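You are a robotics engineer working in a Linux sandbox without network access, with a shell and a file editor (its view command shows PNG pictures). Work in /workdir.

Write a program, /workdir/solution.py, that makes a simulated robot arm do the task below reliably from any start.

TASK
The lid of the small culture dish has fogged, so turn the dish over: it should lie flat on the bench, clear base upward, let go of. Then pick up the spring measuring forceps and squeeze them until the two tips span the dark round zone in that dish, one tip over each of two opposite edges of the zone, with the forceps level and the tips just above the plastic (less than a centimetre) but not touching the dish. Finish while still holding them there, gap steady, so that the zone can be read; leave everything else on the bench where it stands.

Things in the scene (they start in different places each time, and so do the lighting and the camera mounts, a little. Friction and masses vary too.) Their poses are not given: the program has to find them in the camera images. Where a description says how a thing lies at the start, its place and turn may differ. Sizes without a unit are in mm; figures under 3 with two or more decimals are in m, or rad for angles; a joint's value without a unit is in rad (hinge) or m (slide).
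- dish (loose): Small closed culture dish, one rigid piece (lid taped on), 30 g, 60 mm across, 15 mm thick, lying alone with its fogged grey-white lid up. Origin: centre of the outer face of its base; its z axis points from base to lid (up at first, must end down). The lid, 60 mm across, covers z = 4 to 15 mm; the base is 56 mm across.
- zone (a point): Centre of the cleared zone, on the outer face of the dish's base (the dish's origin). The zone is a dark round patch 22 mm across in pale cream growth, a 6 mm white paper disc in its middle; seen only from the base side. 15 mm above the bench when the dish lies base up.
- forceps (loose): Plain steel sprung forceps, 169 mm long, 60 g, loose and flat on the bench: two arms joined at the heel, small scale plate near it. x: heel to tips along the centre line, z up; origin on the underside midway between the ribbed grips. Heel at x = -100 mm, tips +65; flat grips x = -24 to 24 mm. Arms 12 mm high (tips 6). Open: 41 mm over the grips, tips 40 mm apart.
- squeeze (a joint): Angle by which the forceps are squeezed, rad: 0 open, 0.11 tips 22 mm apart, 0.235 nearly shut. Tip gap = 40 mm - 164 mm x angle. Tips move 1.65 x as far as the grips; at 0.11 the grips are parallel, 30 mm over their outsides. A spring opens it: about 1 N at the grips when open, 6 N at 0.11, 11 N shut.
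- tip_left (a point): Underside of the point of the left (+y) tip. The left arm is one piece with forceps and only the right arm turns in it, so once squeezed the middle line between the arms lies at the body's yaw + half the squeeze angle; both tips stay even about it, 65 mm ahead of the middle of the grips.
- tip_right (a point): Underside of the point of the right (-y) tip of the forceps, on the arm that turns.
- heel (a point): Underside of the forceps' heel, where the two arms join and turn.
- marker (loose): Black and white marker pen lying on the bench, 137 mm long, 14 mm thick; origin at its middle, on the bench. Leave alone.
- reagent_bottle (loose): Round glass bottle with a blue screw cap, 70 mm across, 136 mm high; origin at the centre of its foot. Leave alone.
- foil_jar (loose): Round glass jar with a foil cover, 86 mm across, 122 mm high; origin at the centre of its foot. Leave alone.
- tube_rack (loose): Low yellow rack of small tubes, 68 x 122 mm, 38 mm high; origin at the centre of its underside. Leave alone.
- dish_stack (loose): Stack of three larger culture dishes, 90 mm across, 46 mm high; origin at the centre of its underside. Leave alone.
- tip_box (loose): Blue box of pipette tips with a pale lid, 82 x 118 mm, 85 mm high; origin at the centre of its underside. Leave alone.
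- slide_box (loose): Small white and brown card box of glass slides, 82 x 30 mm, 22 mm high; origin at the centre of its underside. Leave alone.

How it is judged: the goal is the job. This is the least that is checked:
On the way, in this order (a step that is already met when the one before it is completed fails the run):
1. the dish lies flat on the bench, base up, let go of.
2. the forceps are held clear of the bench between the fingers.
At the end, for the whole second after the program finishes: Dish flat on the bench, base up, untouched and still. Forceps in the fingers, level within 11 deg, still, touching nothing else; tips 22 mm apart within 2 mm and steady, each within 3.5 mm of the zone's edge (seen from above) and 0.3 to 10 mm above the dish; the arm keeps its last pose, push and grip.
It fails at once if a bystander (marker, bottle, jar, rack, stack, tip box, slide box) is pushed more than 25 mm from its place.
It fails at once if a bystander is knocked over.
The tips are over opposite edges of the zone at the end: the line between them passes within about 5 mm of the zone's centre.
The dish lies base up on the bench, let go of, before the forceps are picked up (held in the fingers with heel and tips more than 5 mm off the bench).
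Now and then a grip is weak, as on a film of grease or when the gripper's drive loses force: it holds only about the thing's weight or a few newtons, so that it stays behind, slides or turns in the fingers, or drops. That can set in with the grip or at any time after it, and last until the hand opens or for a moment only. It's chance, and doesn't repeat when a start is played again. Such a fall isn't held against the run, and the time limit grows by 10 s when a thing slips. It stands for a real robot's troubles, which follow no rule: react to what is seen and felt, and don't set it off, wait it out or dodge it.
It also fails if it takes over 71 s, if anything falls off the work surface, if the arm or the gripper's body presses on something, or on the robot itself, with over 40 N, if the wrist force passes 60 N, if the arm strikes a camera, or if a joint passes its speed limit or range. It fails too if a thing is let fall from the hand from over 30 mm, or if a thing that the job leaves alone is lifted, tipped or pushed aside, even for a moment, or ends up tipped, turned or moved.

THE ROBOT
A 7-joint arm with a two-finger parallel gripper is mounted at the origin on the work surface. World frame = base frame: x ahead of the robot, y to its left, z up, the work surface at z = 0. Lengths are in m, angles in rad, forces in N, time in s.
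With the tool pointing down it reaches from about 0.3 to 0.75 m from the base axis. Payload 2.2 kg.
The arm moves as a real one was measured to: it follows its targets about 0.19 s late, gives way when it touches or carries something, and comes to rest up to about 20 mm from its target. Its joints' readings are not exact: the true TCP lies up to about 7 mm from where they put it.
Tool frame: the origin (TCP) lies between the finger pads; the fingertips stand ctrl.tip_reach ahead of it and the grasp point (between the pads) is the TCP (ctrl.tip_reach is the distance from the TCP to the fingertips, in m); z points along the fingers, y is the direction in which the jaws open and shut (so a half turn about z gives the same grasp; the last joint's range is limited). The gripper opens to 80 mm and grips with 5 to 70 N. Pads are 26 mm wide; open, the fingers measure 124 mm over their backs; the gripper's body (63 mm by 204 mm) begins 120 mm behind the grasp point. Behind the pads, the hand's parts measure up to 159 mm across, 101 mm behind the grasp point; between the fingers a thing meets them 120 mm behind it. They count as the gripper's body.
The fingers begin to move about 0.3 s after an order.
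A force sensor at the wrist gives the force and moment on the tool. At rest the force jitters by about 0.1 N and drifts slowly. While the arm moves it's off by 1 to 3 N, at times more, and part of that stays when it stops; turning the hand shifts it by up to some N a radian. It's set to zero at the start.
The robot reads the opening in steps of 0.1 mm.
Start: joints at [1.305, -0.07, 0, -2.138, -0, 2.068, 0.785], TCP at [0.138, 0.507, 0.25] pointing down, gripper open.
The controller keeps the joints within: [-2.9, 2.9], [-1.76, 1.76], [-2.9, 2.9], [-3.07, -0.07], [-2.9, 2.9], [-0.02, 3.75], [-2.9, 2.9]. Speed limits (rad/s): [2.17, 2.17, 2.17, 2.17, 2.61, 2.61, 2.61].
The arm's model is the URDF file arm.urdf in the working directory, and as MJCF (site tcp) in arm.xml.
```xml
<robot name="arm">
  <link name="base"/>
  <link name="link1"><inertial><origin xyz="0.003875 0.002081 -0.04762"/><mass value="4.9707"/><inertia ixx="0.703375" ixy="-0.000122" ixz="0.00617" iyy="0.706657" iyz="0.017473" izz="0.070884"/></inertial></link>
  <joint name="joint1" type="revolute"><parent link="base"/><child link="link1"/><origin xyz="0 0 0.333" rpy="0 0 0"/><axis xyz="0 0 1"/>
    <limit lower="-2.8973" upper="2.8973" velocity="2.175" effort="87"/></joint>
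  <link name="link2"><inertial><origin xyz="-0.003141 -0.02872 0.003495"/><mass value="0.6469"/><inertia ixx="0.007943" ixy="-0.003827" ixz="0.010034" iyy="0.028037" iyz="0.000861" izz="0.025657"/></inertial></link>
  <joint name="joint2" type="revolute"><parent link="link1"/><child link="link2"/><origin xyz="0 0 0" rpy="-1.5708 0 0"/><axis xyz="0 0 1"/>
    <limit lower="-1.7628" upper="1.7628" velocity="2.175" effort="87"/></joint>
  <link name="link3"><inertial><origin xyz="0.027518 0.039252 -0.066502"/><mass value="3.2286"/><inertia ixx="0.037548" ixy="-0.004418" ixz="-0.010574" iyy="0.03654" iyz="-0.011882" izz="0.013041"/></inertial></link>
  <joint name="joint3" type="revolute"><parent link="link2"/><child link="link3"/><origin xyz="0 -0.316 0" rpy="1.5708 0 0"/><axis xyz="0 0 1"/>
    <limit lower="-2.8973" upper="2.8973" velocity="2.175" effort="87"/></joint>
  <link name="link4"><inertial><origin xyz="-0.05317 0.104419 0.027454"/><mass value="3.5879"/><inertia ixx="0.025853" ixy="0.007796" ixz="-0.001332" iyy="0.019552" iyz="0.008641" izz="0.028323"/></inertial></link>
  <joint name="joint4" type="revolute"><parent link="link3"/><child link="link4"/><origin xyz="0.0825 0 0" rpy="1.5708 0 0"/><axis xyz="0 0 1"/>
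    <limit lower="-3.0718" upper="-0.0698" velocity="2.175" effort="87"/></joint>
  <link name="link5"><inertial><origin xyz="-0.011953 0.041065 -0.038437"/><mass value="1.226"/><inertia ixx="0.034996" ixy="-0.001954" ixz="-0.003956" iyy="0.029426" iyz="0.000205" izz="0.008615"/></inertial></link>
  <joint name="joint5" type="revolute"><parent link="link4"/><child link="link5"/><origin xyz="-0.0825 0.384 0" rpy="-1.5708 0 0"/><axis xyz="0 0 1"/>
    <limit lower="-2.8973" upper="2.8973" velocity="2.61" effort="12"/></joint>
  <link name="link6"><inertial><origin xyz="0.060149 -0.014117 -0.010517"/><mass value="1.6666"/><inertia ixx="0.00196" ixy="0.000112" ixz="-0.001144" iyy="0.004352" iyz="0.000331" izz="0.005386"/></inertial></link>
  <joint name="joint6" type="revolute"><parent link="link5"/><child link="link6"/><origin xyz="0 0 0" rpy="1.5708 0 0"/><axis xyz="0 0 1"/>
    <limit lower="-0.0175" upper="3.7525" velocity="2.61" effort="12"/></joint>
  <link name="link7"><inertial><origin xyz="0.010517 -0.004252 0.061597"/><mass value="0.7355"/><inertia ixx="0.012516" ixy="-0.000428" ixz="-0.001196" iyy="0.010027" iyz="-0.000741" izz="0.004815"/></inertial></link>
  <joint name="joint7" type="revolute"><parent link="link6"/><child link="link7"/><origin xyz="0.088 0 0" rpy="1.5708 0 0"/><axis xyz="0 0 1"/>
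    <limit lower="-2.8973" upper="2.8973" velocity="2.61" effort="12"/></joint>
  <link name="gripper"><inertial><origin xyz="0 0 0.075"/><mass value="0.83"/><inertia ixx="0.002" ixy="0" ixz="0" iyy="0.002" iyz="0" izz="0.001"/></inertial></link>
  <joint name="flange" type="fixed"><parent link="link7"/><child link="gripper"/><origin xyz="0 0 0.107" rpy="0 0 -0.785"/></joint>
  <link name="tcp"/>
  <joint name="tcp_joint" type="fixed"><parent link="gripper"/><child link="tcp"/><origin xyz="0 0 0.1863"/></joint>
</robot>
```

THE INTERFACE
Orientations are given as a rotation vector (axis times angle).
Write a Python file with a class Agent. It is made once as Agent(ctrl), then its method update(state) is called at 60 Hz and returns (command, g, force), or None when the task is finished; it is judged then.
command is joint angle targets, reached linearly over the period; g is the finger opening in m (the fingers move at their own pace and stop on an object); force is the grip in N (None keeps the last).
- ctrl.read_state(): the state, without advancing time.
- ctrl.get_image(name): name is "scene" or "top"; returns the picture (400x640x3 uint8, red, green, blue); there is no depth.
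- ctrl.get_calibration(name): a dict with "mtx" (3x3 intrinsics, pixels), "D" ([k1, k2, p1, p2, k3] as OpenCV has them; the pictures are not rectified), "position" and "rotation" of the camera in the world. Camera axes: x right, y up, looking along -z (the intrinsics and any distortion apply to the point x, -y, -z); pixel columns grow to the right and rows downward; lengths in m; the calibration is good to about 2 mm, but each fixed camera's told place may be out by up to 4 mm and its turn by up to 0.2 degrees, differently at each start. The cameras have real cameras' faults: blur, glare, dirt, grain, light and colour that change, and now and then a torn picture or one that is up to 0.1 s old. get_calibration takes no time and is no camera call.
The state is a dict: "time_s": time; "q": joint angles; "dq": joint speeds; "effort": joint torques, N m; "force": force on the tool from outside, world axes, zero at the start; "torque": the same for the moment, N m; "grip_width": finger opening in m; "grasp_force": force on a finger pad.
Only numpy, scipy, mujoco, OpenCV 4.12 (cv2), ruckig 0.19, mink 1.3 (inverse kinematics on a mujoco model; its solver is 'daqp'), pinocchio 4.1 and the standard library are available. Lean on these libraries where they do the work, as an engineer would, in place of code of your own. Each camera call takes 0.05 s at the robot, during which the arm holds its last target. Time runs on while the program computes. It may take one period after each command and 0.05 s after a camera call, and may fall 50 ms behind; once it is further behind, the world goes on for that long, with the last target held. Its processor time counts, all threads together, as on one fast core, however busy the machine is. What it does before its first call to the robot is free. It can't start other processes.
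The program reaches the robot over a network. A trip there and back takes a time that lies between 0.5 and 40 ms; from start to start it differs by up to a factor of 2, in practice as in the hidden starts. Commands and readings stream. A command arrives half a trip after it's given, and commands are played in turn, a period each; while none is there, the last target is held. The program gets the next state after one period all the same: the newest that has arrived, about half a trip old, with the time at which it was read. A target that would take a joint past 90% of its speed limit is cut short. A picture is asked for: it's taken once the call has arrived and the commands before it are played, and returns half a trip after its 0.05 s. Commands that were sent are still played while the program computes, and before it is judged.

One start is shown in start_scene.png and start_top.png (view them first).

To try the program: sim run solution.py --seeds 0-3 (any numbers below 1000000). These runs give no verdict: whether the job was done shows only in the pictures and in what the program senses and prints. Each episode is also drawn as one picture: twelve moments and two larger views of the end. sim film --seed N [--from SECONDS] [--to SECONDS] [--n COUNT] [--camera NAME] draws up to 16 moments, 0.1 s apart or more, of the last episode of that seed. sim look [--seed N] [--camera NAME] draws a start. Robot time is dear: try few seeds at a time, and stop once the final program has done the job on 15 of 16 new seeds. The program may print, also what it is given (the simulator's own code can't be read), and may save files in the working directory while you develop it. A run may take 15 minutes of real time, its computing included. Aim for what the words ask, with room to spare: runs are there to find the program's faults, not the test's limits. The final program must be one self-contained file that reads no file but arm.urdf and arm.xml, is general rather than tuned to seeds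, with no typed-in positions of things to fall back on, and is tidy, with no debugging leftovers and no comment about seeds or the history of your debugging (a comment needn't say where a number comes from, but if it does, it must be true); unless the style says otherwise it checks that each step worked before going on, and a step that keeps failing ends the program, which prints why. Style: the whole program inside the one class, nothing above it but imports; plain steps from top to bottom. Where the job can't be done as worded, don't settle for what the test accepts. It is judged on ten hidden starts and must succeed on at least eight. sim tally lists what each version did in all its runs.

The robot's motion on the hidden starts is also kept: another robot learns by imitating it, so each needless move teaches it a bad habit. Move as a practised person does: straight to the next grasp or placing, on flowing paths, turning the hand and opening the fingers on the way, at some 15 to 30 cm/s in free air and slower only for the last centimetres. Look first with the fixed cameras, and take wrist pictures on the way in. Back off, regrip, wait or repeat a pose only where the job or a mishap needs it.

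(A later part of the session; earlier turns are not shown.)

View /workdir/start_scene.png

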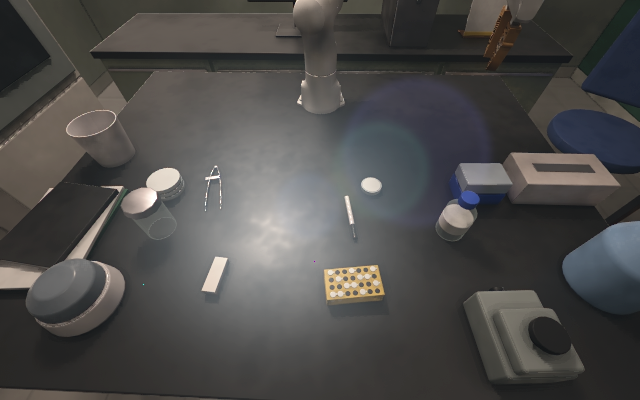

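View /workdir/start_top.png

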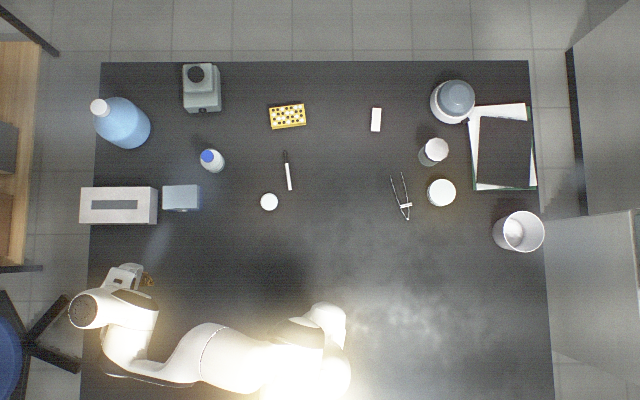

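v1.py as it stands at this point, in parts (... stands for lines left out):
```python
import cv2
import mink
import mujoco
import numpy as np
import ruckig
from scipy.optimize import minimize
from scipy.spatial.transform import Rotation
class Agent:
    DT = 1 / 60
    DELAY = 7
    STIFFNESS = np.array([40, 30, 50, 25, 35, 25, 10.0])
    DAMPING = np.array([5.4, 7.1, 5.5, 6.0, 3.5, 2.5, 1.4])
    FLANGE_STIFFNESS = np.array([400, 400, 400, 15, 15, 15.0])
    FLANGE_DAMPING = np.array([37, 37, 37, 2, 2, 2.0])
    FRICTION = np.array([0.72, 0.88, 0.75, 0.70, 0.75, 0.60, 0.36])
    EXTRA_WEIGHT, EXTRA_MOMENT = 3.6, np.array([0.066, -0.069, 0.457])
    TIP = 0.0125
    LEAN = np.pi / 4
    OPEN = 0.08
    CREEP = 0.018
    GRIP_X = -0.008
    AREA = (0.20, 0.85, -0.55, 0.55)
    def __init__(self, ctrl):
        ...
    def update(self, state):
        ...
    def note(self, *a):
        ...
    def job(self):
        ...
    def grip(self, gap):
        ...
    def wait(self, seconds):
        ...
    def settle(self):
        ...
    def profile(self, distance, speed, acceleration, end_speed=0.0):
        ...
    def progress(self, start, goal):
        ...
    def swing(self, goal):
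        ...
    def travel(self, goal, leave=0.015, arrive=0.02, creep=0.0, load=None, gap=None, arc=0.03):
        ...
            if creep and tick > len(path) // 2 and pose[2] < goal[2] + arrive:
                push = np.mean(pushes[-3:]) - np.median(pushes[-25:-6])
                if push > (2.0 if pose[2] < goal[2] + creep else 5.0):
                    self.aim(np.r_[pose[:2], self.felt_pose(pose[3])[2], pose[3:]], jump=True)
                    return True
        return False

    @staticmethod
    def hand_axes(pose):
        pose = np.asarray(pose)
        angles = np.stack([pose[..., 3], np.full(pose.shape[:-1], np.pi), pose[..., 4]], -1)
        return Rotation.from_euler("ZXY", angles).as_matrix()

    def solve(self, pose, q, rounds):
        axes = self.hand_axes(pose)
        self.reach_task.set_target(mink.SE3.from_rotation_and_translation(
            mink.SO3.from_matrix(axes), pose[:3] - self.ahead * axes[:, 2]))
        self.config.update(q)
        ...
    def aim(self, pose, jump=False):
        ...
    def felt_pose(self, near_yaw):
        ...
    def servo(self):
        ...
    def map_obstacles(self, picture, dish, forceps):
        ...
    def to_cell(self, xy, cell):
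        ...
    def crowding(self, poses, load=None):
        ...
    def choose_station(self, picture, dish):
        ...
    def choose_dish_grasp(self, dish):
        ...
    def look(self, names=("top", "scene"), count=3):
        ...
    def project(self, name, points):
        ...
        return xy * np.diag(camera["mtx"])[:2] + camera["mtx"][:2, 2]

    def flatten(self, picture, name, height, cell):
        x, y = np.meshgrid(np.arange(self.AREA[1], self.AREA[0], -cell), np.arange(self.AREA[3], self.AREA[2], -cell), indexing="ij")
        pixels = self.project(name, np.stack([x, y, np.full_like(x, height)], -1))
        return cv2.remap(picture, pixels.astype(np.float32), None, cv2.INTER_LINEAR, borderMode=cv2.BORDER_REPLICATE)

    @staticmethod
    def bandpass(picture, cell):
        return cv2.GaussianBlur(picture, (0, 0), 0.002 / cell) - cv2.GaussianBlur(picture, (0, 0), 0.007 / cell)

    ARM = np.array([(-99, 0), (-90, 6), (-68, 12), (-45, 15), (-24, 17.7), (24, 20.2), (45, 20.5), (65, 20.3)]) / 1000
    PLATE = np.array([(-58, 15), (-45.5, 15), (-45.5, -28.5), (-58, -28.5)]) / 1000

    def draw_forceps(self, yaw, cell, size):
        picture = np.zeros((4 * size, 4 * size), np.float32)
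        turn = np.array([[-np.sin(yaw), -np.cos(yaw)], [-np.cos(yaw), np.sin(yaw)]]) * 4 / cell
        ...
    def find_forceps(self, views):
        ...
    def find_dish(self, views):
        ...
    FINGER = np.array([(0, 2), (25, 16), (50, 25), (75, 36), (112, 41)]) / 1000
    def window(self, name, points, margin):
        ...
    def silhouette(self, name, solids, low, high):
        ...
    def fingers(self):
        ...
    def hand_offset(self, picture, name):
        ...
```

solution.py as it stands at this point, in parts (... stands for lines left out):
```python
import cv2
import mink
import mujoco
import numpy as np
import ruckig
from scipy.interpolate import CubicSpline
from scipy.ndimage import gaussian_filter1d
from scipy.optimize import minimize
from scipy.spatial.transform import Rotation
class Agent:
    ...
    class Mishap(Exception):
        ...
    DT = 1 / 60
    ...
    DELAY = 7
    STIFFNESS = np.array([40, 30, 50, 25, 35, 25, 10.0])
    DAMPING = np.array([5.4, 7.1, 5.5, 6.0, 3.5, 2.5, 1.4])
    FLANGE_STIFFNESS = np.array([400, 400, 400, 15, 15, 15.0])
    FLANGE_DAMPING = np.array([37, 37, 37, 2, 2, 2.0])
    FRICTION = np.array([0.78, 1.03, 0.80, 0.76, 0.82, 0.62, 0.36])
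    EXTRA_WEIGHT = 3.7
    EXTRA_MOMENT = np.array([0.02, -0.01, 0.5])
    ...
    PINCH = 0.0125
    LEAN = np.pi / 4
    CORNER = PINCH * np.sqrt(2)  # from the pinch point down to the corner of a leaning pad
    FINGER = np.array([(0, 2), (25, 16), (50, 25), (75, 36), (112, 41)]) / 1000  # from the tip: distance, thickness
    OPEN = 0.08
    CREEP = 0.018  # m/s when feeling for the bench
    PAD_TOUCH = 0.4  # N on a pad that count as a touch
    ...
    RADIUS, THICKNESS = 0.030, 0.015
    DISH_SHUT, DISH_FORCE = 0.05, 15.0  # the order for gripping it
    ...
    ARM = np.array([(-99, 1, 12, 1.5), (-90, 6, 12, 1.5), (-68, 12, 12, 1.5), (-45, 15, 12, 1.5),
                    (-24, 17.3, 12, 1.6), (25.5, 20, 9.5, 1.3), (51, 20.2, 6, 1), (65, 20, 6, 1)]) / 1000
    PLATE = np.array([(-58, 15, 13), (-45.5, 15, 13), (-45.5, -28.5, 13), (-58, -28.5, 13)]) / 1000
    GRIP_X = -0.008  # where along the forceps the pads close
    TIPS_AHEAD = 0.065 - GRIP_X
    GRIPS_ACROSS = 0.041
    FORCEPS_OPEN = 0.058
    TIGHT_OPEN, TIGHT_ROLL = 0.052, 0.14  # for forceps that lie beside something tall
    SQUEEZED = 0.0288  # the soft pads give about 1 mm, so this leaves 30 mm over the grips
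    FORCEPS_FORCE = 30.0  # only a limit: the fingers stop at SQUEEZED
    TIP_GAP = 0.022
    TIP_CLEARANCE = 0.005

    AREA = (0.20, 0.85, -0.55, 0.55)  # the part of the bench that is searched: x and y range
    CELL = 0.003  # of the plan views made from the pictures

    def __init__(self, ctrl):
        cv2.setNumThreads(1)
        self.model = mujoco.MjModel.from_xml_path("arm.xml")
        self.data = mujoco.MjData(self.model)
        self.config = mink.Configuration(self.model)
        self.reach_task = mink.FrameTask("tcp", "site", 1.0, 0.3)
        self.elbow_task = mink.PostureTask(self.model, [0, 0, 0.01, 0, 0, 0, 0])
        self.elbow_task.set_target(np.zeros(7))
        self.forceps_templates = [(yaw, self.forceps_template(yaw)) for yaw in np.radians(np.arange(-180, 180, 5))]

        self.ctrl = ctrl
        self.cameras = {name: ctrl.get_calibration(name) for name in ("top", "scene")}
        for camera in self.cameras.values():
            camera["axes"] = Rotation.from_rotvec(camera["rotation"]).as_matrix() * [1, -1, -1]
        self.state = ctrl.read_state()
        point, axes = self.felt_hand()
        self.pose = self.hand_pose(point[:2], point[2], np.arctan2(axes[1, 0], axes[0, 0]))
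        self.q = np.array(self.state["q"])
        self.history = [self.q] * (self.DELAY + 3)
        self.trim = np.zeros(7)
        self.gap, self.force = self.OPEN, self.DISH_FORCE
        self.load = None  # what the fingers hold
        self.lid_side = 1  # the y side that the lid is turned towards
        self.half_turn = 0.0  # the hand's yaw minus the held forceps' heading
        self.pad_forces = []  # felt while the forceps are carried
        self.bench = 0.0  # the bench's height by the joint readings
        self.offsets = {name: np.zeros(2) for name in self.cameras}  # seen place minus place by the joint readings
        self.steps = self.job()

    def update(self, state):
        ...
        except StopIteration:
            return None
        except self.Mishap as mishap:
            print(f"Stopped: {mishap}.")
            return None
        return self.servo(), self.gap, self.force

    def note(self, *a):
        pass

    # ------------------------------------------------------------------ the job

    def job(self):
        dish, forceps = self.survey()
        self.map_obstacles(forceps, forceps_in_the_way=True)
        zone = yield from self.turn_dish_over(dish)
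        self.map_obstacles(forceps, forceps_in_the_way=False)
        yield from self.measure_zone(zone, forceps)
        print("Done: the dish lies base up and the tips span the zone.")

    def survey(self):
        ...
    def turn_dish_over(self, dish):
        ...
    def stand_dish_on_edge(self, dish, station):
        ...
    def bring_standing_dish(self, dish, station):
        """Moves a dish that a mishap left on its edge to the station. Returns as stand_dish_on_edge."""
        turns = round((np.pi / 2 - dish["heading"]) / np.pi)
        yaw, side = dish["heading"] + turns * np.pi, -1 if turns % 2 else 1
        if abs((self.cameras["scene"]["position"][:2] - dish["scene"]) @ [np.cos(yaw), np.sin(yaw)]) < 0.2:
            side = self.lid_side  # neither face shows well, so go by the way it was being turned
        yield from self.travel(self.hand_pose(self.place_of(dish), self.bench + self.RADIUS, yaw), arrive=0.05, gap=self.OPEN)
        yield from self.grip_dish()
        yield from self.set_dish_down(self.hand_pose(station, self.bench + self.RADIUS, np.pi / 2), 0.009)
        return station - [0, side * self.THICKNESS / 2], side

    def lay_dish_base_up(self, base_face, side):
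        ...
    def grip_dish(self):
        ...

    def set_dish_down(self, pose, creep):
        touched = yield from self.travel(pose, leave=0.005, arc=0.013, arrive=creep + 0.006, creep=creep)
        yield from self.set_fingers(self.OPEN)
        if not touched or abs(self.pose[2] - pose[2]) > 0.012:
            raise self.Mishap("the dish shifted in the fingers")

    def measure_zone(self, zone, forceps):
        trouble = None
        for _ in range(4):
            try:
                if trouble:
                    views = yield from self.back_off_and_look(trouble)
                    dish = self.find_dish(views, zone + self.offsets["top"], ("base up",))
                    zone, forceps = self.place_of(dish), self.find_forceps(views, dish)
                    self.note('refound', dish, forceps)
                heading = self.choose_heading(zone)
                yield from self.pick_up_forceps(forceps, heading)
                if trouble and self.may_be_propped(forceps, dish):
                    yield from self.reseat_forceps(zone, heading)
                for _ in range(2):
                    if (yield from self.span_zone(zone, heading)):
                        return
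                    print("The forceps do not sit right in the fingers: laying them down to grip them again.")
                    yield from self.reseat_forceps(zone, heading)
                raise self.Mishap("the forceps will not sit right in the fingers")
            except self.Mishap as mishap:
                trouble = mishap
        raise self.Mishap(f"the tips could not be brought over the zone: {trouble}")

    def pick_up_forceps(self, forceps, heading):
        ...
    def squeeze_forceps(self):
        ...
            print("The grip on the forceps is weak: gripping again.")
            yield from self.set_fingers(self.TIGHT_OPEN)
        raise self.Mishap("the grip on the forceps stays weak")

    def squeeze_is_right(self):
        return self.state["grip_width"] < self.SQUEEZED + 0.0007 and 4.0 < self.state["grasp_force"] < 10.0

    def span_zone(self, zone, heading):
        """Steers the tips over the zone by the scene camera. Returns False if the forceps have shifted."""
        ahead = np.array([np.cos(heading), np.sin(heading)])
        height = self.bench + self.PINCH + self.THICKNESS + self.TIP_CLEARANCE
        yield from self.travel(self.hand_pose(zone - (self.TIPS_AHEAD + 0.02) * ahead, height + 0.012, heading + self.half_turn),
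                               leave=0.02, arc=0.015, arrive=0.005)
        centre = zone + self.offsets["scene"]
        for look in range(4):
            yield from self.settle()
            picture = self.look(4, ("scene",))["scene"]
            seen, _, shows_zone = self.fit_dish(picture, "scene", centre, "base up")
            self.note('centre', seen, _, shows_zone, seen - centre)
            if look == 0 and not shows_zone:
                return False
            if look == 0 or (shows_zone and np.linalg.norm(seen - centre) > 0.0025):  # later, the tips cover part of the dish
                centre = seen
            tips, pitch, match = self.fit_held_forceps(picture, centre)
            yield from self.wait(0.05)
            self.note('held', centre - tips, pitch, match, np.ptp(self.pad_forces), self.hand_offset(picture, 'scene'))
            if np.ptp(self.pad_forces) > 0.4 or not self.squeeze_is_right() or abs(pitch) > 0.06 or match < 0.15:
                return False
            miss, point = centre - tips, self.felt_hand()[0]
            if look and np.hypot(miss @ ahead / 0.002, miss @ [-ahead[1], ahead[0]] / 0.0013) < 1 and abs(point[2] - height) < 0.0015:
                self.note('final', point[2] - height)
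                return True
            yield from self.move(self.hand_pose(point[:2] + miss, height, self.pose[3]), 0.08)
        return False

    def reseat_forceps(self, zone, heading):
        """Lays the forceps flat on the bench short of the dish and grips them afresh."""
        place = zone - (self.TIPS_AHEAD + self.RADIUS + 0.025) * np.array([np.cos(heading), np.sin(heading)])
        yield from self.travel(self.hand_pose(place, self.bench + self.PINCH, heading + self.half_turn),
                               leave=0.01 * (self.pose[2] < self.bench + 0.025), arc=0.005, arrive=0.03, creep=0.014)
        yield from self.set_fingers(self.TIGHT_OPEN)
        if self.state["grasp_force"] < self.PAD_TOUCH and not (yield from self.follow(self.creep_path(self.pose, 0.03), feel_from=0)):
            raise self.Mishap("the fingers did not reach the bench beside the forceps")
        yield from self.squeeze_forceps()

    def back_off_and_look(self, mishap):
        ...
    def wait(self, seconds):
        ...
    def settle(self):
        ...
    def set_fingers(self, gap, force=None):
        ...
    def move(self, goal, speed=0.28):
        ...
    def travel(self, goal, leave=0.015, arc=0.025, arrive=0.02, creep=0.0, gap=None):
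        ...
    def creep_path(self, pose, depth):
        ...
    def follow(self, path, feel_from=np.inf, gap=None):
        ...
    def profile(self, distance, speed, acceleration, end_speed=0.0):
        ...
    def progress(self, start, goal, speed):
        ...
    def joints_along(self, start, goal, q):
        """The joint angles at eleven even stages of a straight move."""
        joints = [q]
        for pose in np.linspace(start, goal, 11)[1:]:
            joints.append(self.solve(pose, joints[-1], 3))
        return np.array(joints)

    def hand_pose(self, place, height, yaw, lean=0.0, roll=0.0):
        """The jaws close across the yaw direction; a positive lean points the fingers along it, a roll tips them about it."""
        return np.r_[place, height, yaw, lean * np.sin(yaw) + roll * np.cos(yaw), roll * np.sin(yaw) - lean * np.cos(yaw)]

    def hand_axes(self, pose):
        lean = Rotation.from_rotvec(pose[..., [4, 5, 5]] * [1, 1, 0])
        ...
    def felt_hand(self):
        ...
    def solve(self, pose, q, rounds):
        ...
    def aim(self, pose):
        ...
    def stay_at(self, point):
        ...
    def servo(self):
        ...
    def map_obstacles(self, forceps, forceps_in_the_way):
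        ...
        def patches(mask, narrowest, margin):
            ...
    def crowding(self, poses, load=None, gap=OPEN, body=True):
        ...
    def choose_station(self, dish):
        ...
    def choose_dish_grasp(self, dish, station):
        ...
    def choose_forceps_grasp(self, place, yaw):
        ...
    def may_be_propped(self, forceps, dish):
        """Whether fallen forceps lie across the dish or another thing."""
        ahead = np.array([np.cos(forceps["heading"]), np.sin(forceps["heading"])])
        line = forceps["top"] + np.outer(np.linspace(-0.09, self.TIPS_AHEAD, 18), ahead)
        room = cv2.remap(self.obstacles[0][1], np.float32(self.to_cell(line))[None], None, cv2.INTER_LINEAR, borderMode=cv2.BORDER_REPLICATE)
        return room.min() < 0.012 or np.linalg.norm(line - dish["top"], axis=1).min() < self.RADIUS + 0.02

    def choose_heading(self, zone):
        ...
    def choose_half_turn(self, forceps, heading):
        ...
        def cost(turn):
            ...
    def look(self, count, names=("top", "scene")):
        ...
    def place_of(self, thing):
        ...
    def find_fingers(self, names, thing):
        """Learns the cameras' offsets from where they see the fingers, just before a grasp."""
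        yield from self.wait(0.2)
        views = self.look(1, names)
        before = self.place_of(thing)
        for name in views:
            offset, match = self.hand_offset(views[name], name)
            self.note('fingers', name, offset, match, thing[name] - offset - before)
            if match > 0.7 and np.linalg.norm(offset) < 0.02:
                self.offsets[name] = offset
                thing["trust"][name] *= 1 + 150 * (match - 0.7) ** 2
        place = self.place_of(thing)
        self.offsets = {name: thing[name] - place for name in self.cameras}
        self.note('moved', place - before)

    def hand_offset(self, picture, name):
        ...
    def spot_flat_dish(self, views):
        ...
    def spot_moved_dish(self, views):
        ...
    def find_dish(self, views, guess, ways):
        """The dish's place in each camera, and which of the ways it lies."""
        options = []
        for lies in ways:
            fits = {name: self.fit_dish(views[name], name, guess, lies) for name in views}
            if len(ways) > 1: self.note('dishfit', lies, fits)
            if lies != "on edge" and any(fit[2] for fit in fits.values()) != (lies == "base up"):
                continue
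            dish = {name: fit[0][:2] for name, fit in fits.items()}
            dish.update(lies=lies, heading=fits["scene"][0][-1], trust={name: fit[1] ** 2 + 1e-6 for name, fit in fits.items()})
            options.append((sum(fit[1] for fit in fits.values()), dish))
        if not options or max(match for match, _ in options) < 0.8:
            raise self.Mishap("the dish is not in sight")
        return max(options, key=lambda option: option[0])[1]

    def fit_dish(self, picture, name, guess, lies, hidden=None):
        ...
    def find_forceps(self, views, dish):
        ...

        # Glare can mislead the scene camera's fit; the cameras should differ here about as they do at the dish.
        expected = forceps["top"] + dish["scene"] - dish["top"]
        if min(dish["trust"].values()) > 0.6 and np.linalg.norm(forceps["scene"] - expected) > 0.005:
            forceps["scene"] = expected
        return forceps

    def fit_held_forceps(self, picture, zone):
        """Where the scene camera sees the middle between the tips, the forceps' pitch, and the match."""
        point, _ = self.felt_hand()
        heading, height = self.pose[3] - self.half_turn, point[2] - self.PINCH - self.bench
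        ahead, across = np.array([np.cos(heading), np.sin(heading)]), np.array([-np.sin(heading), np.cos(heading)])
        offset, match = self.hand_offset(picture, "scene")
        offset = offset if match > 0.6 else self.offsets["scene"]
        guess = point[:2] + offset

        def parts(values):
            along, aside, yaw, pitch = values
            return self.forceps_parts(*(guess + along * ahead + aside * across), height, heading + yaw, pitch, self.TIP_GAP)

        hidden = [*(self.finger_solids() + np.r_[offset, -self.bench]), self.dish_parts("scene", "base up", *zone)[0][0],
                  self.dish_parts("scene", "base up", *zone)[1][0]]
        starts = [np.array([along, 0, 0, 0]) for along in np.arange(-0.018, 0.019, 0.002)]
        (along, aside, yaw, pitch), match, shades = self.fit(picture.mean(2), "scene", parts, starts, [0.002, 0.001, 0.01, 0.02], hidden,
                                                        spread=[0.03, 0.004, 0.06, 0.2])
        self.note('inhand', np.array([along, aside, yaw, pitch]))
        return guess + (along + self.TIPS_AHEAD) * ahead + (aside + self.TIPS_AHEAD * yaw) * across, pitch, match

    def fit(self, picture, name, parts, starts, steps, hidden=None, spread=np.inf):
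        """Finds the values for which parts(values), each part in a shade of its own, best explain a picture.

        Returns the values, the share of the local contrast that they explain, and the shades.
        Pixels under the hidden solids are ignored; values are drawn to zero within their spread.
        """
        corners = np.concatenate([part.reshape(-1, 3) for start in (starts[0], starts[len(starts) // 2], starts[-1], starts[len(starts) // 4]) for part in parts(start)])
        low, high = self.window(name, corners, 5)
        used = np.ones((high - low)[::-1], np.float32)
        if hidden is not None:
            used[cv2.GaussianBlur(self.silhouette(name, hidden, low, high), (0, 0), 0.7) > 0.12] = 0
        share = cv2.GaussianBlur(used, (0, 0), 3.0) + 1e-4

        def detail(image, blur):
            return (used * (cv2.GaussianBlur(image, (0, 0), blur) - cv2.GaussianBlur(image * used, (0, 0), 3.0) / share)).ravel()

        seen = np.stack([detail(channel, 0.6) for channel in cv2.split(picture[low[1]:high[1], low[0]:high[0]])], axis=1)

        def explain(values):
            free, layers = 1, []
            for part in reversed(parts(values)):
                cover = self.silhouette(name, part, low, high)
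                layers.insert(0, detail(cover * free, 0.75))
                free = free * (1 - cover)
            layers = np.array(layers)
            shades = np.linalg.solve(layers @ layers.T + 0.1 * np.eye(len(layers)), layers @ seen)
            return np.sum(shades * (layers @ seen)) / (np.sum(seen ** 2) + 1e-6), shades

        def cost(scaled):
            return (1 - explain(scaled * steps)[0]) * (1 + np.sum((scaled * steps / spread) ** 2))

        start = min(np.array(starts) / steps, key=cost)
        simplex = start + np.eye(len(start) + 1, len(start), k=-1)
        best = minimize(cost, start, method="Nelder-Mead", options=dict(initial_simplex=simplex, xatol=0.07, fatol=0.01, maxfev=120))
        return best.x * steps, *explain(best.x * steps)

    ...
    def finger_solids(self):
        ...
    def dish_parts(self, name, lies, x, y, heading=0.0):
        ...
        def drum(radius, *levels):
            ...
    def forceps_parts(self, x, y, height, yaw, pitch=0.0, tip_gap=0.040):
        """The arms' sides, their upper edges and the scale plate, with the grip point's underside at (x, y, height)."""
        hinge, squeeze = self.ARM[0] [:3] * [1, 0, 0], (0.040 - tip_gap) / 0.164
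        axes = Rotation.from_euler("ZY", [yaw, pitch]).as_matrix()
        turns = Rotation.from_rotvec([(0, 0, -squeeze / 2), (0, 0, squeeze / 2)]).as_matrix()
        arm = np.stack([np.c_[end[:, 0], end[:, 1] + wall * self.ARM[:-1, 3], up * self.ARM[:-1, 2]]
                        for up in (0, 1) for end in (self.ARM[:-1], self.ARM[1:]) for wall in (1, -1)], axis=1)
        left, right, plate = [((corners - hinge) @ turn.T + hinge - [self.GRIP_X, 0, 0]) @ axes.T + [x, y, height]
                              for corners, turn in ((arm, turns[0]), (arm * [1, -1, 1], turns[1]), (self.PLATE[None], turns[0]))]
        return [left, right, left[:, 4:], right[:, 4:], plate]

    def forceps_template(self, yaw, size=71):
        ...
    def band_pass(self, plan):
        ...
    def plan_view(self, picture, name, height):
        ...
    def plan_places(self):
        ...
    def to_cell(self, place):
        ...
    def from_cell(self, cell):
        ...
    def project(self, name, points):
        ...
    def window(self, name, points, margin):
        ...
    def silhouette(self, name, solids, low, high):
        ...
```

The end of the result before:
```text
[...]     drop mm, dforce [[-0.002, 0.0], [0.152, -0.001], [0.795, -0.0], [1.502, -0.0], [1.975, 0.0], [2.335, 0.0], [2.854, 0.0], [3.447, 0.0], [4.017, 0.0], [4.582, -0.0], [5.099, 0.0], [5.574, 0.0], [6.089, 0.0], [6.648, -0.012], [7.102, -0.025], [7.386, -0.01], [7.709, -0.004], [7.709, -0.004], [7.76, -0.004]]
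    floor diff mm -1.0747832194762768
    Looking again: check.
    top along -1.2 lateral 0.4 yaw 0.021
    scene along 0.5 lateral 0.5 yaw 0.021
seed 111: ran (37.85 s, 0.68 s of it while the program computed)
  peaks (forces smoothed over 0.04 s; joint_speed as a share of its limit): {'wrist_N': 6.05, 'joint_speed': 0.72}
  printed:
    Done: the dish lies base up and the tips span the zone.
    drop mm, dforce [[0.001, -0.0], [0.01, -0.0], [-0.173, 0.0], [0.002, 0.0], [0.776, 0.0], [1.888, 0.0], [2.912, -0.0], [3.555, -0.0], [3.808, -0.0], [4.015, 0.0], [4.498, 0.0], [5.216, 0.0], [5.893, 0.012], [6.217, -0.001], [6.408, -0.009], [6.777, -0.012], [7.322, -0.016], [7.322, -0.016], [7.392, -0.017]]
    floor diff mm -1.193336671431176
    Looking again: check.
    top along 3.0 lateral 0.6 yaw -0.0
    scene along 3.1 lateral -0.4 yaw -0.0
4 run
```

```bash
cd /workdir; cp solution.py v2_notes.py; python - <<'E'
import re
s=open('solution.py').read()
def rep(a,b):
    global s
    assert s.count(a)==1,(s.count(a),a)
    s=s.replace(a,b)
def between(a,b,new):
    global s
    i=s.index(a); j=s.index(b,i); s=s[:i]+new+s[j:]
rep("    def note(self, *a):\n        pass\n\n","")
s=re.sub(r"^.*self\.note\(.*\n","",s,flags=re.M)
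rep("        before = self.place_of(thing)\n","")
rep("TIP_CLEARANCE = 0.005","TIP_CLEARANCE = 0.0045")
rep("""        self.steps = self.job()""","""        self.first_views = self.first_dish = self.obstacles = None
        self.steps = self.job()""")
rep("""        yield from self.measure_zone(zone, forceps)
        print("Done: the dish lies base up and the tips span the zone.")""","""        miss = yield from self.measure_zone(zone, forceps)
        print(f"Done: the dish lies base up and the tips span the zone, {1000 * miss:.1f} mm off its centre by the camera.")""")
rep("""    def measure_zone(self, zone, forceps):
""",'''    def measure_zone(self, zone, forceps):
        """Returns how far the middle between the tips ends from the zone's centre."""
''')
rep("""                    if (yield from self.span_zone(zone, heading)):
                        return
""","""                    miss = yield from self.span_zone(zone, heading)
                    if miss is not None:
                        return miss
""")
between("    def span_zone","    def reseat_forceps",'''    def span_zone(self, zone, heading):
        """Steers the tips over the zone by the scene camera. Returns the miss, or None if the forceps need regripping.

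        The first look is from just short of the zone, where the tips stand out against the bench.
        """
        ahead, across = self.direction(heading), self.direction(heading + np.pi / 2)
        height = self.bench + self.PINCH + self.THICKNESS + self.TIP_CLEARANCE
        short = self.hand_pose(zone - (self.TIPS_AHEAD + 0.02) * ahead, height + 0.012, heading + self.half_turn)
        yield from self.travel(short, leave=0.02, arc=0.015, arrive=0.005)
        centre = zone + self.offsets["scene"]
        for look in range(4):
            yield from self.settle()
            picture = self.look(4, ("scene",))["scene"]
            seen, _, shows_zone = self.fit_dish(picture, "scene", centre, "base up")
            if look == 0 and not shows_zone:
                return None
            if look == 0 or (shows_zone and np.linalg.norm(seen - centre) > 0.0025):  # the first, clear view is the best
                centre = seen
            tips, seated = self.fit_held_forceps(picture, centre)
            yield from self.wait(0.05)
            if not seated or not self.squeeze_is_right() or np.ptp(self.pad_forces) > 0.15:
                return None
            miss, point = centre - tips, self.felt_hand()[0]
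            if np.hypot(miss @ ahead / 0.002, miss @ across / 0.0013) < 1 and abs(point[2] - height) < 0.0015:
                return np.linalg.norm(miss)
            yield from self.move(self.hand_pose(point[:2] + miss, height, self.pose[3]), 0.08)
        return None

''')
between("    def fit_held_forceps","    def fit(self",'''    def fit_held_forceps(self, picture, zone):
        """Where the scene camera sees the middle between the tips, and whether the forceps sit level and in place."""
        point, _ = self.felt_hand()
        heading, height = self.pose[3] - self.half_turn, point[2] - self.PINCH - self.bench
        ahead, across = self.direction(heading), self.direction(heading + np.pi / 2)
        offset, finger_match = self.hand_offset(picture, "scene")
        if finger_match < 0.6:
            offset = self.offsets["scene"]
        pinch = point[:2] + offset

        def parts(values):
            along, aside, yaw, pitch = values
            return self.forceps_parts(*(pinch + along * ahead + aside * across), height, heading + yaw, pitch, self.TIP_GAP)

        lid, base = self.dish_parts("scene", "base up", *zone)[:2]
        hidden = [*(self.finger_solids() + np.r_[offset, -self.bench]), *lid, *base]
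        starts = [np.array([along, 0, 0, 0]) for along in np.arange(-0.018, 0.019, 0.002)]
        values, match, _ = self.fit(picture.mean(2), "scene", parts, starts, [0.002, 0.001, 0.01, 0.02], hidden,
                                    spread=[0.03, 0.004, 0.06, 0.2])
        along, aside, yaw, pitch = values
        in_place = finger_match < 0.8 or -0.013 < along < 0.006  # forceps that slid down look as if slid ahead
        tips = pinch + (along + self.TIPS_AHEAD) * ahead + (aside + self.TIPS_AHEAD * yaw) * across
        return tips, in_place and abs(pitch) < 0.06 and match > 0.15

''')
rep("    def hand_pose(",'''    @staticmethod
    def direction(angle):
        return np.array([np.cos(angle), np.sin(angle)])

    def hand_pose(''')
s=s.replace('np.array([np.cos(forceps["heading"]), np.sin(forceps["heading"])])','self.direction(forceps["heading"])')
for v in ('heading','bearing','h'): s=s.replace('np.array([np.cos(%s), np.sin(%s)])'%(v,v),'self.direction(%s)'%v)
rep("@ [np.cos(yaw), np.sin(yaw)])","@ self.direction(yaw))")
rep("self.ARM[0] [:3] * [1, 0, 0]","np.array([self.ARM[0, 0], 0, 0])")
rep("""            dish.update(lies=lies, heading=fits["scene"][0][-1], trust={name: fit[1] ** 2 + 1e-6 for name, fit in fits.items()})
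""","""            dish.update(lies=lies, trust={name: fit[1] ** 2 + 1e-6 for name, fit in fits.items()})
            if lies == "on edge":
                dish["heading"] = fits["scene"][0][2]
""")
rep("""        corners = np.concatenate([part.reshape(-1, 3) for start in (starts[0], starts[len(starts) // 2], starts[-1], starts[len(starts) // 4]) for part in parts(start)])
""","""        some = [starts[index] for index in (0, len(starts) // 4, len(starts) // 2, -1)]
        corners = np.concatenate([part.reshape(-1, 3) for start in some for part in parts(start)])
""")
open('solution.py','w').write(s)
E
cat -n solution.py | awk 'length>128' | cut -c1-200; cat solution.py | sed -n 1,300p
```

```text
   116	        print(f"Done: the dish lies base up and the tips span the zone, {1000 * miss:.1f} mm off its centre by the camera.")
   153	        yield from self.travel(self.hand_pose(self.place_of(dish), self.CORNER + 0.028, yaw, side * self.LEAN), arrive=0.005, gap=self.OPEN)
   161	        yield from self.set_dish_down(self.hand_pose(station, self.bench + self.RADIUS, np.pi / 2, -side * self.LEAN), 0.006)
   170	        yield from self.travel(self.hand_pose(self.place_of(dish), self.bench + self.RADIUS, yaw), arrive=0.05, gap=self.OPEN)
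   180	        yield from self.set_dish_down(self.hand_pose(place, self.bench + self.CORNER, np.pi / 2, -side * self.LEAN), 0.006)
   298	        if self.state["grasp_force"] < self.PAD_TOUCH and not (yield from self.follow(self.creep_path(self.pose, 0.03), feel_from=0)):
   309	        yield from self.travel(self.hand_pose(place, 0.2, np.clip(self.pose[3], bearing - 1.4, bearing + 3.0)), leave=0.05, arc=0, arrive=0)
   357	                sink_at = max(len(rise), cross_at + len(shares) - np.searchsorted(sink, apex - goal[2] - arrive - steeper))
   396	                if push > 7.0 or (stalled and push > 1.5) or (not self.load and self.state["grasp_force"] > self.PAD_TOUCH):
   414	        seconds = np.maximum(seconds, max(np.linalg.norm(goal[:3] - start[:3]) / speed, np.linalg.norm(goal[4:] - start[4:]), 0.02) / 10)
   430	        """The jaws close across the yaw direction; a positive lean points the fingers along it, a roll tips them about it."""
   431	        return np.r_[place, height, yaw, lean * np.sin(yaw) + roll * np.cos(yaw), roll * np.sin(yaw) - lean * np.cos(yaw)]
   498	            discs = [cv2.getStructuringElement(cv2.MORPH_ELLIPSE, (round(size / self.CELL) | 1,) * 2) for size in (narrowest, 2 * margin)]
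   512	        outline = np.concatenate([part.reshape(-1, 3) for part in self.forceps_parts(*forceps["top"], 0.0, forceps["heading"])])
   540	                room = np.minimum(room, cv2.remap(distances, cells, None, cv2.INTER_LINEAR, borderMode=cv2.BORDER_REPLICATE))
   549	        for back, yaw, lean, load in ((0, np.pi / 2, self.LEAN, "dish"), (0, np.pi / 2, -self.LEAN, "dish"), (0.1, 0, 0, "forceps")):
   567	            onward = self.joints_along(pose, self.hand_pose(station, self.RADIUS, np.pi / 2, -side * self.LEAN), there[-1])
   570	            if np.abs(joints[..., None] - self.model.jnt_range).min() > 0.1 and joints[:, 3].max() < -0.75 and joints[:, 5].max() < 2.8:
   577	        costs = [self.crowding([self.hand_pose(place, self.PINCH, yaw, roll=roll)], gap=gap, body=False)[0] + 0.7 * (roll != 0)
   585	        room = cv2.remap(self.obstacles[0][1], np.float32(self.to_cell(line))[None], None, cv2.INTER_LINEAR, borderMode=cv2.BORDER_REPLICATE)
   656	        free = np.all([room > 0 for _, room in self.obstacles], axis=0) & (places[..., 0] > 0.31) & (np.linalg.norm(places, axis=2) < 0.78)
   680	            starts = [np.r_[guess + shift, heading] for shift in shifts[1::2] + [(0, 0)] for heading in np.radians(np.arange(-180, 180, 20))]
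   700	            starts = [np.r_[guess + (x, y), yaw] for x in np.linspace(-reach, reach, 5) for y in np.linspace(-reach, reach, 5)]
   701	            fits[name] = self.fit(views[name].mean(2), name, lambda v: self.forceps_parts(v[0], v[1], 0.0, v[2]), starts, [0.002, 0.002, 0.03])
   723	            return self.forceps_parts(*(pinch + along * ahead + aside * across), height, heading + yaw, pitch, self.TIP_GAP)
   750	            return (used * (cv2.GaussianBlur(image, (0, 0), blur) - cv2.GaussianBlur(image * used, (0, 0), 3.0) / share)).ravel()
   769	        best = minimize(cost, start, method="Nelder-Mead", options=dict(initial_simplex=simplex, xatol=0.07, fatol=0.01, maxfev=120))
   791	            return np.concatenate([centre + radius * ring + (level - self.THICKNESS / 2) * axes[:, 2] for level in levels])[None]
   806	                              for corners, turn in ((arm, turns[0]), (arm * [1, -1, 1], turns[1]), (self.PLATE[None], turns[0]))]
import cv2
import mink
import mujoco
import numpy as np
import ruckig
from scipy.interpolate import CubicSpline
from scipy.ndimage import gaussian_filter1d
from scipy.optimize import minimize
from scipy.spatial.transform import Rotation


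class Agent:
    """Turns the dish over in two quarter turns, then spans its zone with the forceps.

    The steps are generators that yield once per control period; job() lists them in order.
    A hand pose is (x, y, z, yaw, lean about x, lean about y) of the pinch point, which lies
    between the pads, PINCH behind the fingertips. Lengths are in m.
    """

    class Mishap(Exception):
        """A step did not work."""

    DT = 1 / 60

    # The arm's spring-damper drive, friction and unlisted hand weight, from logged motion.
    DELAY = 7
    STIFFNESS = np.array([40, 30, 50, 25, 35, 25, 10.0])
    DAMPING = np.array([5.4, 7.1, 5.5, 6.0, 3.5, 2.5, 1.4])
    FLANGE_STIFFNESS = np.array([400, 400, 400, 15, 15, 15.0])
    FLANGE_DAMPING = np.array([37, 37, 37, 2, 2, 2.0])
    FRICTION = np.array([0.78, 1.03, 0.80, 0.76, 0.82, 0.62, 0.36])
    EXTRA_WEIGHT = 3.7
    EXTRA_MOMENT = np.array([0.02, -0.01, 0.5])

    # The hand and how it is used.
    PINCH = 0.0125
    LEAN = np.pi / 4
    CORNER = PINCH * np.sqrt(2)  # from the pinch point down to the corner of a leaning pad
    FINGER = np.array([(0, 2), (25, 16), (50, 25), (75, 36), (112, 41)]) / 1000  # from the tip: distance, thickness
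    OPEN = 0.08
    CREEP = 0.018  # m/s when feeling for the bench
    PAD_TOUCH = 0.4  # N on a pad that count as a touch

    # The dish.
    RADIUS, THICKNESS = 0.030, 0.015
    DISH_SHUT, DISH_FORCE = 0.05, 15.0  # the order for gripping it

    # The forceps. Outline of the left arm, piece by piece: x, y, height, half thickness.
    ARM = np.array([(-99, 1, 12, 1.5), (-90, 6, 12, 1.5), (-68, 12, 12, 1.5), (-45, 15, 12, 1.5),
                    (-24, 17.3, 12, 1.6), (25.5, 20, 9.5, 1.3), (51, 20.2, 6, 1), (65, 20, 6, 1)]) / 1000
    PLATE = np.array([(-58, 15, 13), (-45.5, 15, 13), (-45.5, -28.5, 13), (-58, -28.5, 13)]) / 1000
    GRIP_X = -0.008  # where along the forceps the pads close
    TIPS_AHEAD = 0.065 - GRIP_X
    GRIPS_ACROSS = 0.041
    FORCEPS_OPEN = 0.058
    TIGHT_OPEN, TIGHT_ROLL = 0.052, 0.14  # for forceps that lie beside something tall
    SQUEEZED = 0.0288  # the soft pads give about 1 mm, so this leaves 30 mm over the grips
    FORCEPS_FORCE = 30.0  # only a limit: the fingers stop at SQUEEZED
    TIP_GAP = 0.022
    TIP_CLEARANCE = 0.0045

    AREA = (0.20, 0.85, -0.55, 0.55)  # the part of the bench that is searched: x and y range
    CELL = 0.003  # of the plan views made from the pictures

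    def __init__(self, ctrl):
        cv2.setNumThreads(1)
        self.model = mujoco.MjModel.from_xml_path("arm.xml")
        self.data = mujoco.MjData(self.model)
        self.config = mink.Configuration(self.model)
        self.reach_task = mink.FrameTask("tcp", "site", 1.0, 0.3)
        self.elbow_task = mink.PostureTask(self.model, [0, 0, 0.01, 0, 0, 0, 0])
        self.elbow_task.set_target(np.zeros(7))
        self.forceps_templates = [(yaw, self.forceps_template(yaw)) for yaw in np.radians(np.arange(-180, 180, 5))]

        self.ctrl = ctrl
        self.cameras = {name: ctrl.get_calibration(name) for name in ("top", "scene")}
        for camera in self.cameras.values():
            camera["axes"] = Rotation.from_rotvec(camera["rotation"]).as_matrix() * [1, -1, -1]
        self.state = ctrl.read_state()
        point, axes = self.felt_hand()
        self.pose = self.hand_pose(point[:2], point[2], np.arctan2(axes[1, 0], axes[0, 0]))
        self.q = np.array(self.state["q"])
        self.history = [self.q] * (self.DELAY + 3)
        self.trim = np.zeros(7)
        self.gap, self.force = self.OPEN, self.DISH_FORCE
        self.load = None  # what the fingers hold
        self.lid_side = 1  # the y side that the lid is turned towards
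        self.half_turn = 0.0  # the hand's yaw minus the held forceps' heading
        self.pad_forces = []  # felt while the forceps are carried
        self.bench = 0.0  # the bench's height by the joint readings
        self.offsets = {name: np.zeros(2) for name in self.cameras}  # seen place minus place by the joint readings
        self.first_views = self.first_dish = self.obstacles = None
        self.steps = self.job()

    def update(self, state):
        self.state = state
        if self.load == "forceps" and (self.pose[2] > self.bench + self.PINCH + 0.015 or not self.squeeze_is_right()):
            self.pad_forces.append(state["grasp_force"])
        try:
            next(self.steps)
        except StopIteration:
            return None
        except self.Mishap as mishap:
            print(f"Stopped: {mishap}.")
            return None
        return self.servo(), self.gap, self.force

    # ------------------------------------------------------------------ the job

    def job(self):
        dish, forceps = self.survey()
        self.map_obstacles(forceps, forceps_in_the_way=True)
        zone = yield from self.turn_dish_over(dish)
        self.map_obstacles(forceps, forceps_in_the_way=False)
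        miss = yield from self.measure_zone(zone, forceps)
        print(f"Done: the dish lies base up and the tips span the zone, {1000 * miss:.1f} mm off its centre by the camera.")

    def survey(self):
        """Finds the dish and the forceps before the arm moves."""
        for _ in range(3):
            try:
                self.first_views = self.look(3)
                dish = self.find_dish(self.first_views, self.spot_flat_dish(self.first_views), ("lid up",))
                self.first_dish = dish["top"]
                return dish, self.find_forceps(self.first_views, dish)
            except self.Mishap as mishap:
                trouble = mishap
        raise trouble

    def turn_dish_over(self, dish):
        """Returns the place of the zone."""
        station, trouble = self.choose_station(self.place_of(dish)), None
        for _ in range(5):
            try:
                if trouble:
                    views = yield from self.back_off_and_look(trouble)
                    dish = self.find_dish(views, self.spot_moved_dish(views), ("lid up", "base up", "on edge"))
                if dish["lies"] == "base up":
                    return self.place_of(dish)
                if dish["lies"] == "lid up":
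                    base_face, side = yield from self.stand_dish_on_edge(dish, station)
                else:
                    base_face, side = yield from self.bring_standing_dish(dish, station)
                return (yield from self.lay_dish_base_up(base_face, side))
            except self.Mishap as mishap:
                trouble = mishap
        raise self.Mishap(f"the dish could not be turned over: {trouble}")

    def stand_dish_on_edge(self, dish, station):
        """First quarter turn. Returns where the base's face stands, and the y side that the lid faces."""
        yaw, side = self.choose_dish_grasp(self.place_of(dish), station)
        self.lid_side = side
        yield from self.travel(self.hand_pose(self.place_of(dish), self.CORNER + 0.028, yaw, side * self.LEAN), arrive=0.005, gap=self.OPEN)
        yield from self.find_fingers(("top", "scene"), dish)
        touched = yield from self.travel(self.hand_pose(self.place_of(dish), self.CORNER, yaw, side * self.LEAN),
                                         leave=0, arc=0, arrive=0.02, creep=0.007)
        if not touched or self.pose[2] > self.CORNER + 0.009:
            raise self.Mishap("the fingers did not reach the bench beside the dish")
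        self.bench = self.pose[2] - self.CORNER
        yield from self.grip_dish()
        yield from self.set_dish_down(self.hand_pose(station, self.bench + self.RADIUS, np.pi / 2, -side * self.LEAN), 0.006)
        return station - [0, side * self.CORNER], side

    def bring_standing_dish(self, dish, station):
        """Moves a dish that a mishap left on its edge to the station. Returns as stand_dish_on_edge."""
        turns = round((np.pi / 2 - dish["heading"]) / np.pi)
        yaw, side = dish["heading"] + turns * np.pi, -1 if turns % 2 else 1
        if abs((self.cameras["scene"]["position"][:2] - dish["scene"]) @ self.direction(yaw)) < 0.2:
            side = self.lid_side  # neither face shows well, so go by the way it was being turned
        yield from self.travel(self.hand_pose(self.place_of(dish), self.bench + self.RADIUS, yaw), arrive=0.05, gap=self.OPEN)
        yield from self.grip_dish()
        yield from self.set_dish_down(self.hand_pose(station, self.bench + self.RADIUS, np.pi / 2), 0.009)
        return station - [0, side * self.THICKNESS / 2], side

    def lay_dish_base_up(self, base_face, side):
        """Second quarter turn. The pads stop short of the lid's face, so the dish lands before they do."""
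        place = base_face + [0, side * (self.THICKNESS - 0.0015 - self.CORNER)]
        yield from self.move(self.hand_pose(place, self.bench + self.RADIUS, np.pi / 2, side * self.LEAN))
        yield from self.grip_dish()
        yield from self.set_dish_down(self.hand_pose(place, self.bench + self.CORNER, np.pi / 2, -side * self.LEAN), 0.006)
        for name in self.cameras:
            picture = self.look(1, (name,))[name]
            _, _, shows_zone = self.fit_dish(picture, name, place + self.offsets[name], "base up", self.finger_solids())
            if shows_zone:
                return place
        raise self.Mishap("the dish does not lie base up")

    def grip_dish(self):
        for _ in range(3):
            yield from self.set_fingers(self.DISH_SHUT, self.DISH_FORCE)
            if not 0.053 < self.state["grip_width"] < 0.062:
                raise self.Mishap("the fingers missed the dish")
            if self.state["grasp_force"] > 0.7 * self.DISH_FORCE:
                self.load = "dish"
                return
            print("The grip on the dish is weak: gripping again.")
            yield from self.set_fingers(self.OPEN)
        raise self.Mishap("the grip on the dish stays weak")

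    def set_dish_down(self, pose, creep):
        touched = yield from self.travel(pose, leave=0.005, arc=0.013, arrive=creep + 0.006, creep=creep)
        yield from self.set_fingers(self.OPEN)
        if not touched or abs(self.pose[2] - pose[2]) > 0.012:
            raise self.Mishap("the dish shifted in the fingers")

    def measure_zone(self, zone, forceps):
        """Returns how far the middle between the tips ends from the zone's centre."""
        trouble = None
        for _ in range(4):
            try:
                if trouble:
                    views = yield from self.back_off_and_look(trouble)
                    dish = self.find_dish(views, zone + self.offsets["top"], ("base up",))
                    zone, forceps = self.place_of(dish), self.find_forceps(views, dish)
                heading = self.choose_heading(zone)
                yield from self.pick_up_forceps(forceps, heading)
                if trouble and self.may_be_propped(forceps, dish):
                    yield from self.reseat_forceps(zone, heading)
                for _ in range(2):
                    miss = yield from self.span_zone(zone, heading)
                    if miss is not None:
                        return miss
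                    print("The forceps do not sit right in the fingers: laying them down to grip them again.")
                    yield from self.reseat_forceps(zone, heading)
                raise self.Mishap("the forceps will not sit right in the fingers")
            except self.Mishap as mishap:
                trouble = mishap
        raise self.Mishap(f"the tips could not be brought over the zone: {trouble}")

    def pick_up_forceps(self, forceps, heading):
        self.half_turn = self.choose_half_turn(forceps, heading)
        yaw = forceps["heading"] + self.half_turn
        gap, roll = self.choose_forceps_grasp(self.place_of(forceps), yaw)
        above = self.hand_pose(self.place_of(forceps), self.bench + self.PINCH + 0.027, yaw, roll=roll)
        yield from self.travel(above, leave=0.018, arrive=0.005, gap=gap)
        yield from self.find_fingers(("scene",), forceps)
        place, raised = self.place_of(forceps), gap / 2 * np.sin(abs(roll))
        down = self.hand_pose(place, self.bench + self.PINCH + raised, yaw, roll=roll)
        touched = yield from self.travel(down, leave=0, arc=0, arrive=0.019, creep=0.007)
        if not touched or self.pose[2] > down[2] + 0.007:
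            raise self.Mishap("the fingers did not reach the bench beside the forceps")
        if roll:  # the hand comes upright as the closing fingers make room
            self.gap = self.GRIPS_ACROSS
            yield from self.wait(0.1)
            yield from self.move(self.hand_pose(place, self.pose[2] - raised, yaw))
        yield from self.squeeze_forceps()

    def squeeze_forceps(self):
        """Closes on the grips while the forceps lie on the bench, which fixes their height in the hand."""
        for _ in range(3):
            yield from self.set_fingers(self.SQUEEZED, self.FORCEPS_FORCE)
            if self.squeeze_is_right():
                self.bench, self.load, self.pad_forces = self.felt_hand()[0][2] - self.PINCH, "forceps", []
                return
            if self.state["grip_width"] < self.SQUEEZED + 0.0007:
                raise self.Mishap("the fingers missed the forceps' grips")
            print("The grip on the forceps is weak: gripping again.")
            yield from self.set_fingers(self.TIGHT_OPEN)
        raise self.Mishap("the grip on the forceps stays weak")

    def squeeze_is_right(self):
        return self.state["grip_width"] < self.SQUEEZED + 0.0007 and 4.0 < self.state["grasp_force"] < 10.0

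    def span_zone(self, zone, heading):
        """Steers the tips over the zone by the scene camera. Returns the miss, or None if the forceps need regripping.

        The first look is from just short of the zone, where the tips stand out against the bench.
        """
        ahead, across = self.direction(heading), self.direction(heading + np.pi / 2)
        height = self.bench + self.PINCH + self.THICKNESS + self.TIP_CLEARANCE
        short = self.hand_pose(zone - (self.TIPS_AHEAD + 0.02) * ahead, height + 0.012, heading + self.half_turn)
        yield from self.travel(short, leave=0.02, arc=0.015, arrive=0.005)
        centre = zone + self.offsets["scene"]
        for look in range(4):
            yield from self.settle()
            picture = self.look(4, ("scene",))["scene"]
            seen, _, shows_zone = self.fit_dish(picture, "scene", centre, "base up")
            if look == 0 and not shows_zone:
                return None
            if look == 0 or (shows_zone and np.linalg.norm(seen - centre) > 0.0025):  # the first, clear view is the best
                centre = seen
            tips, seated = self.fit_held_forceps(picture, centre)
            yield from self.wait(0.05)
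            if not seated or not self.squeeze_is_right() or np.ptp(self.pad_forces) > 0.15:
                return None
            miss, point = centre - tips, self.felt_hand()[0]
            if np.hypot(miss @ ahead / 0.002, miss @ across / 0.0013) < 1 and abs(point[2] - height) < 0.0015:
                return np.linalg.norm(miss)
            yield from self.move(self.hand_pose(point[:2] + miss, height, self.pose[3]), 0.08)
        return None

    def reseat_forceps(self, zone, heading):
        """Lays the forceps flat on the bench short of the dish and grips them afresh."""
        place = zone - (self.TIPS_AHEAD + self.RADIUS + 0.025) * self.direction(heading)
        yield from self.travel(self.hand_pose(place, self.bench + self.PINCH, heading + self.half_turn),
                               leave=0.01 * (self.pose[2] < self.bench + 0.025), arc=0.005, arrive=0.03, creep=0.014)
        yield from self.set_fingers(self.TIGHT_OPEN)
        if self.state["grasp_force"] < self.PAD_TOUCH and not (yield from self.follow(self.creep_path(self.pose, 0.03), feel_from=0)):
            raise self.Mishap("the fingers did not reach the bench beside the forceps")
        yield from self.squeeze_forceps()
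```

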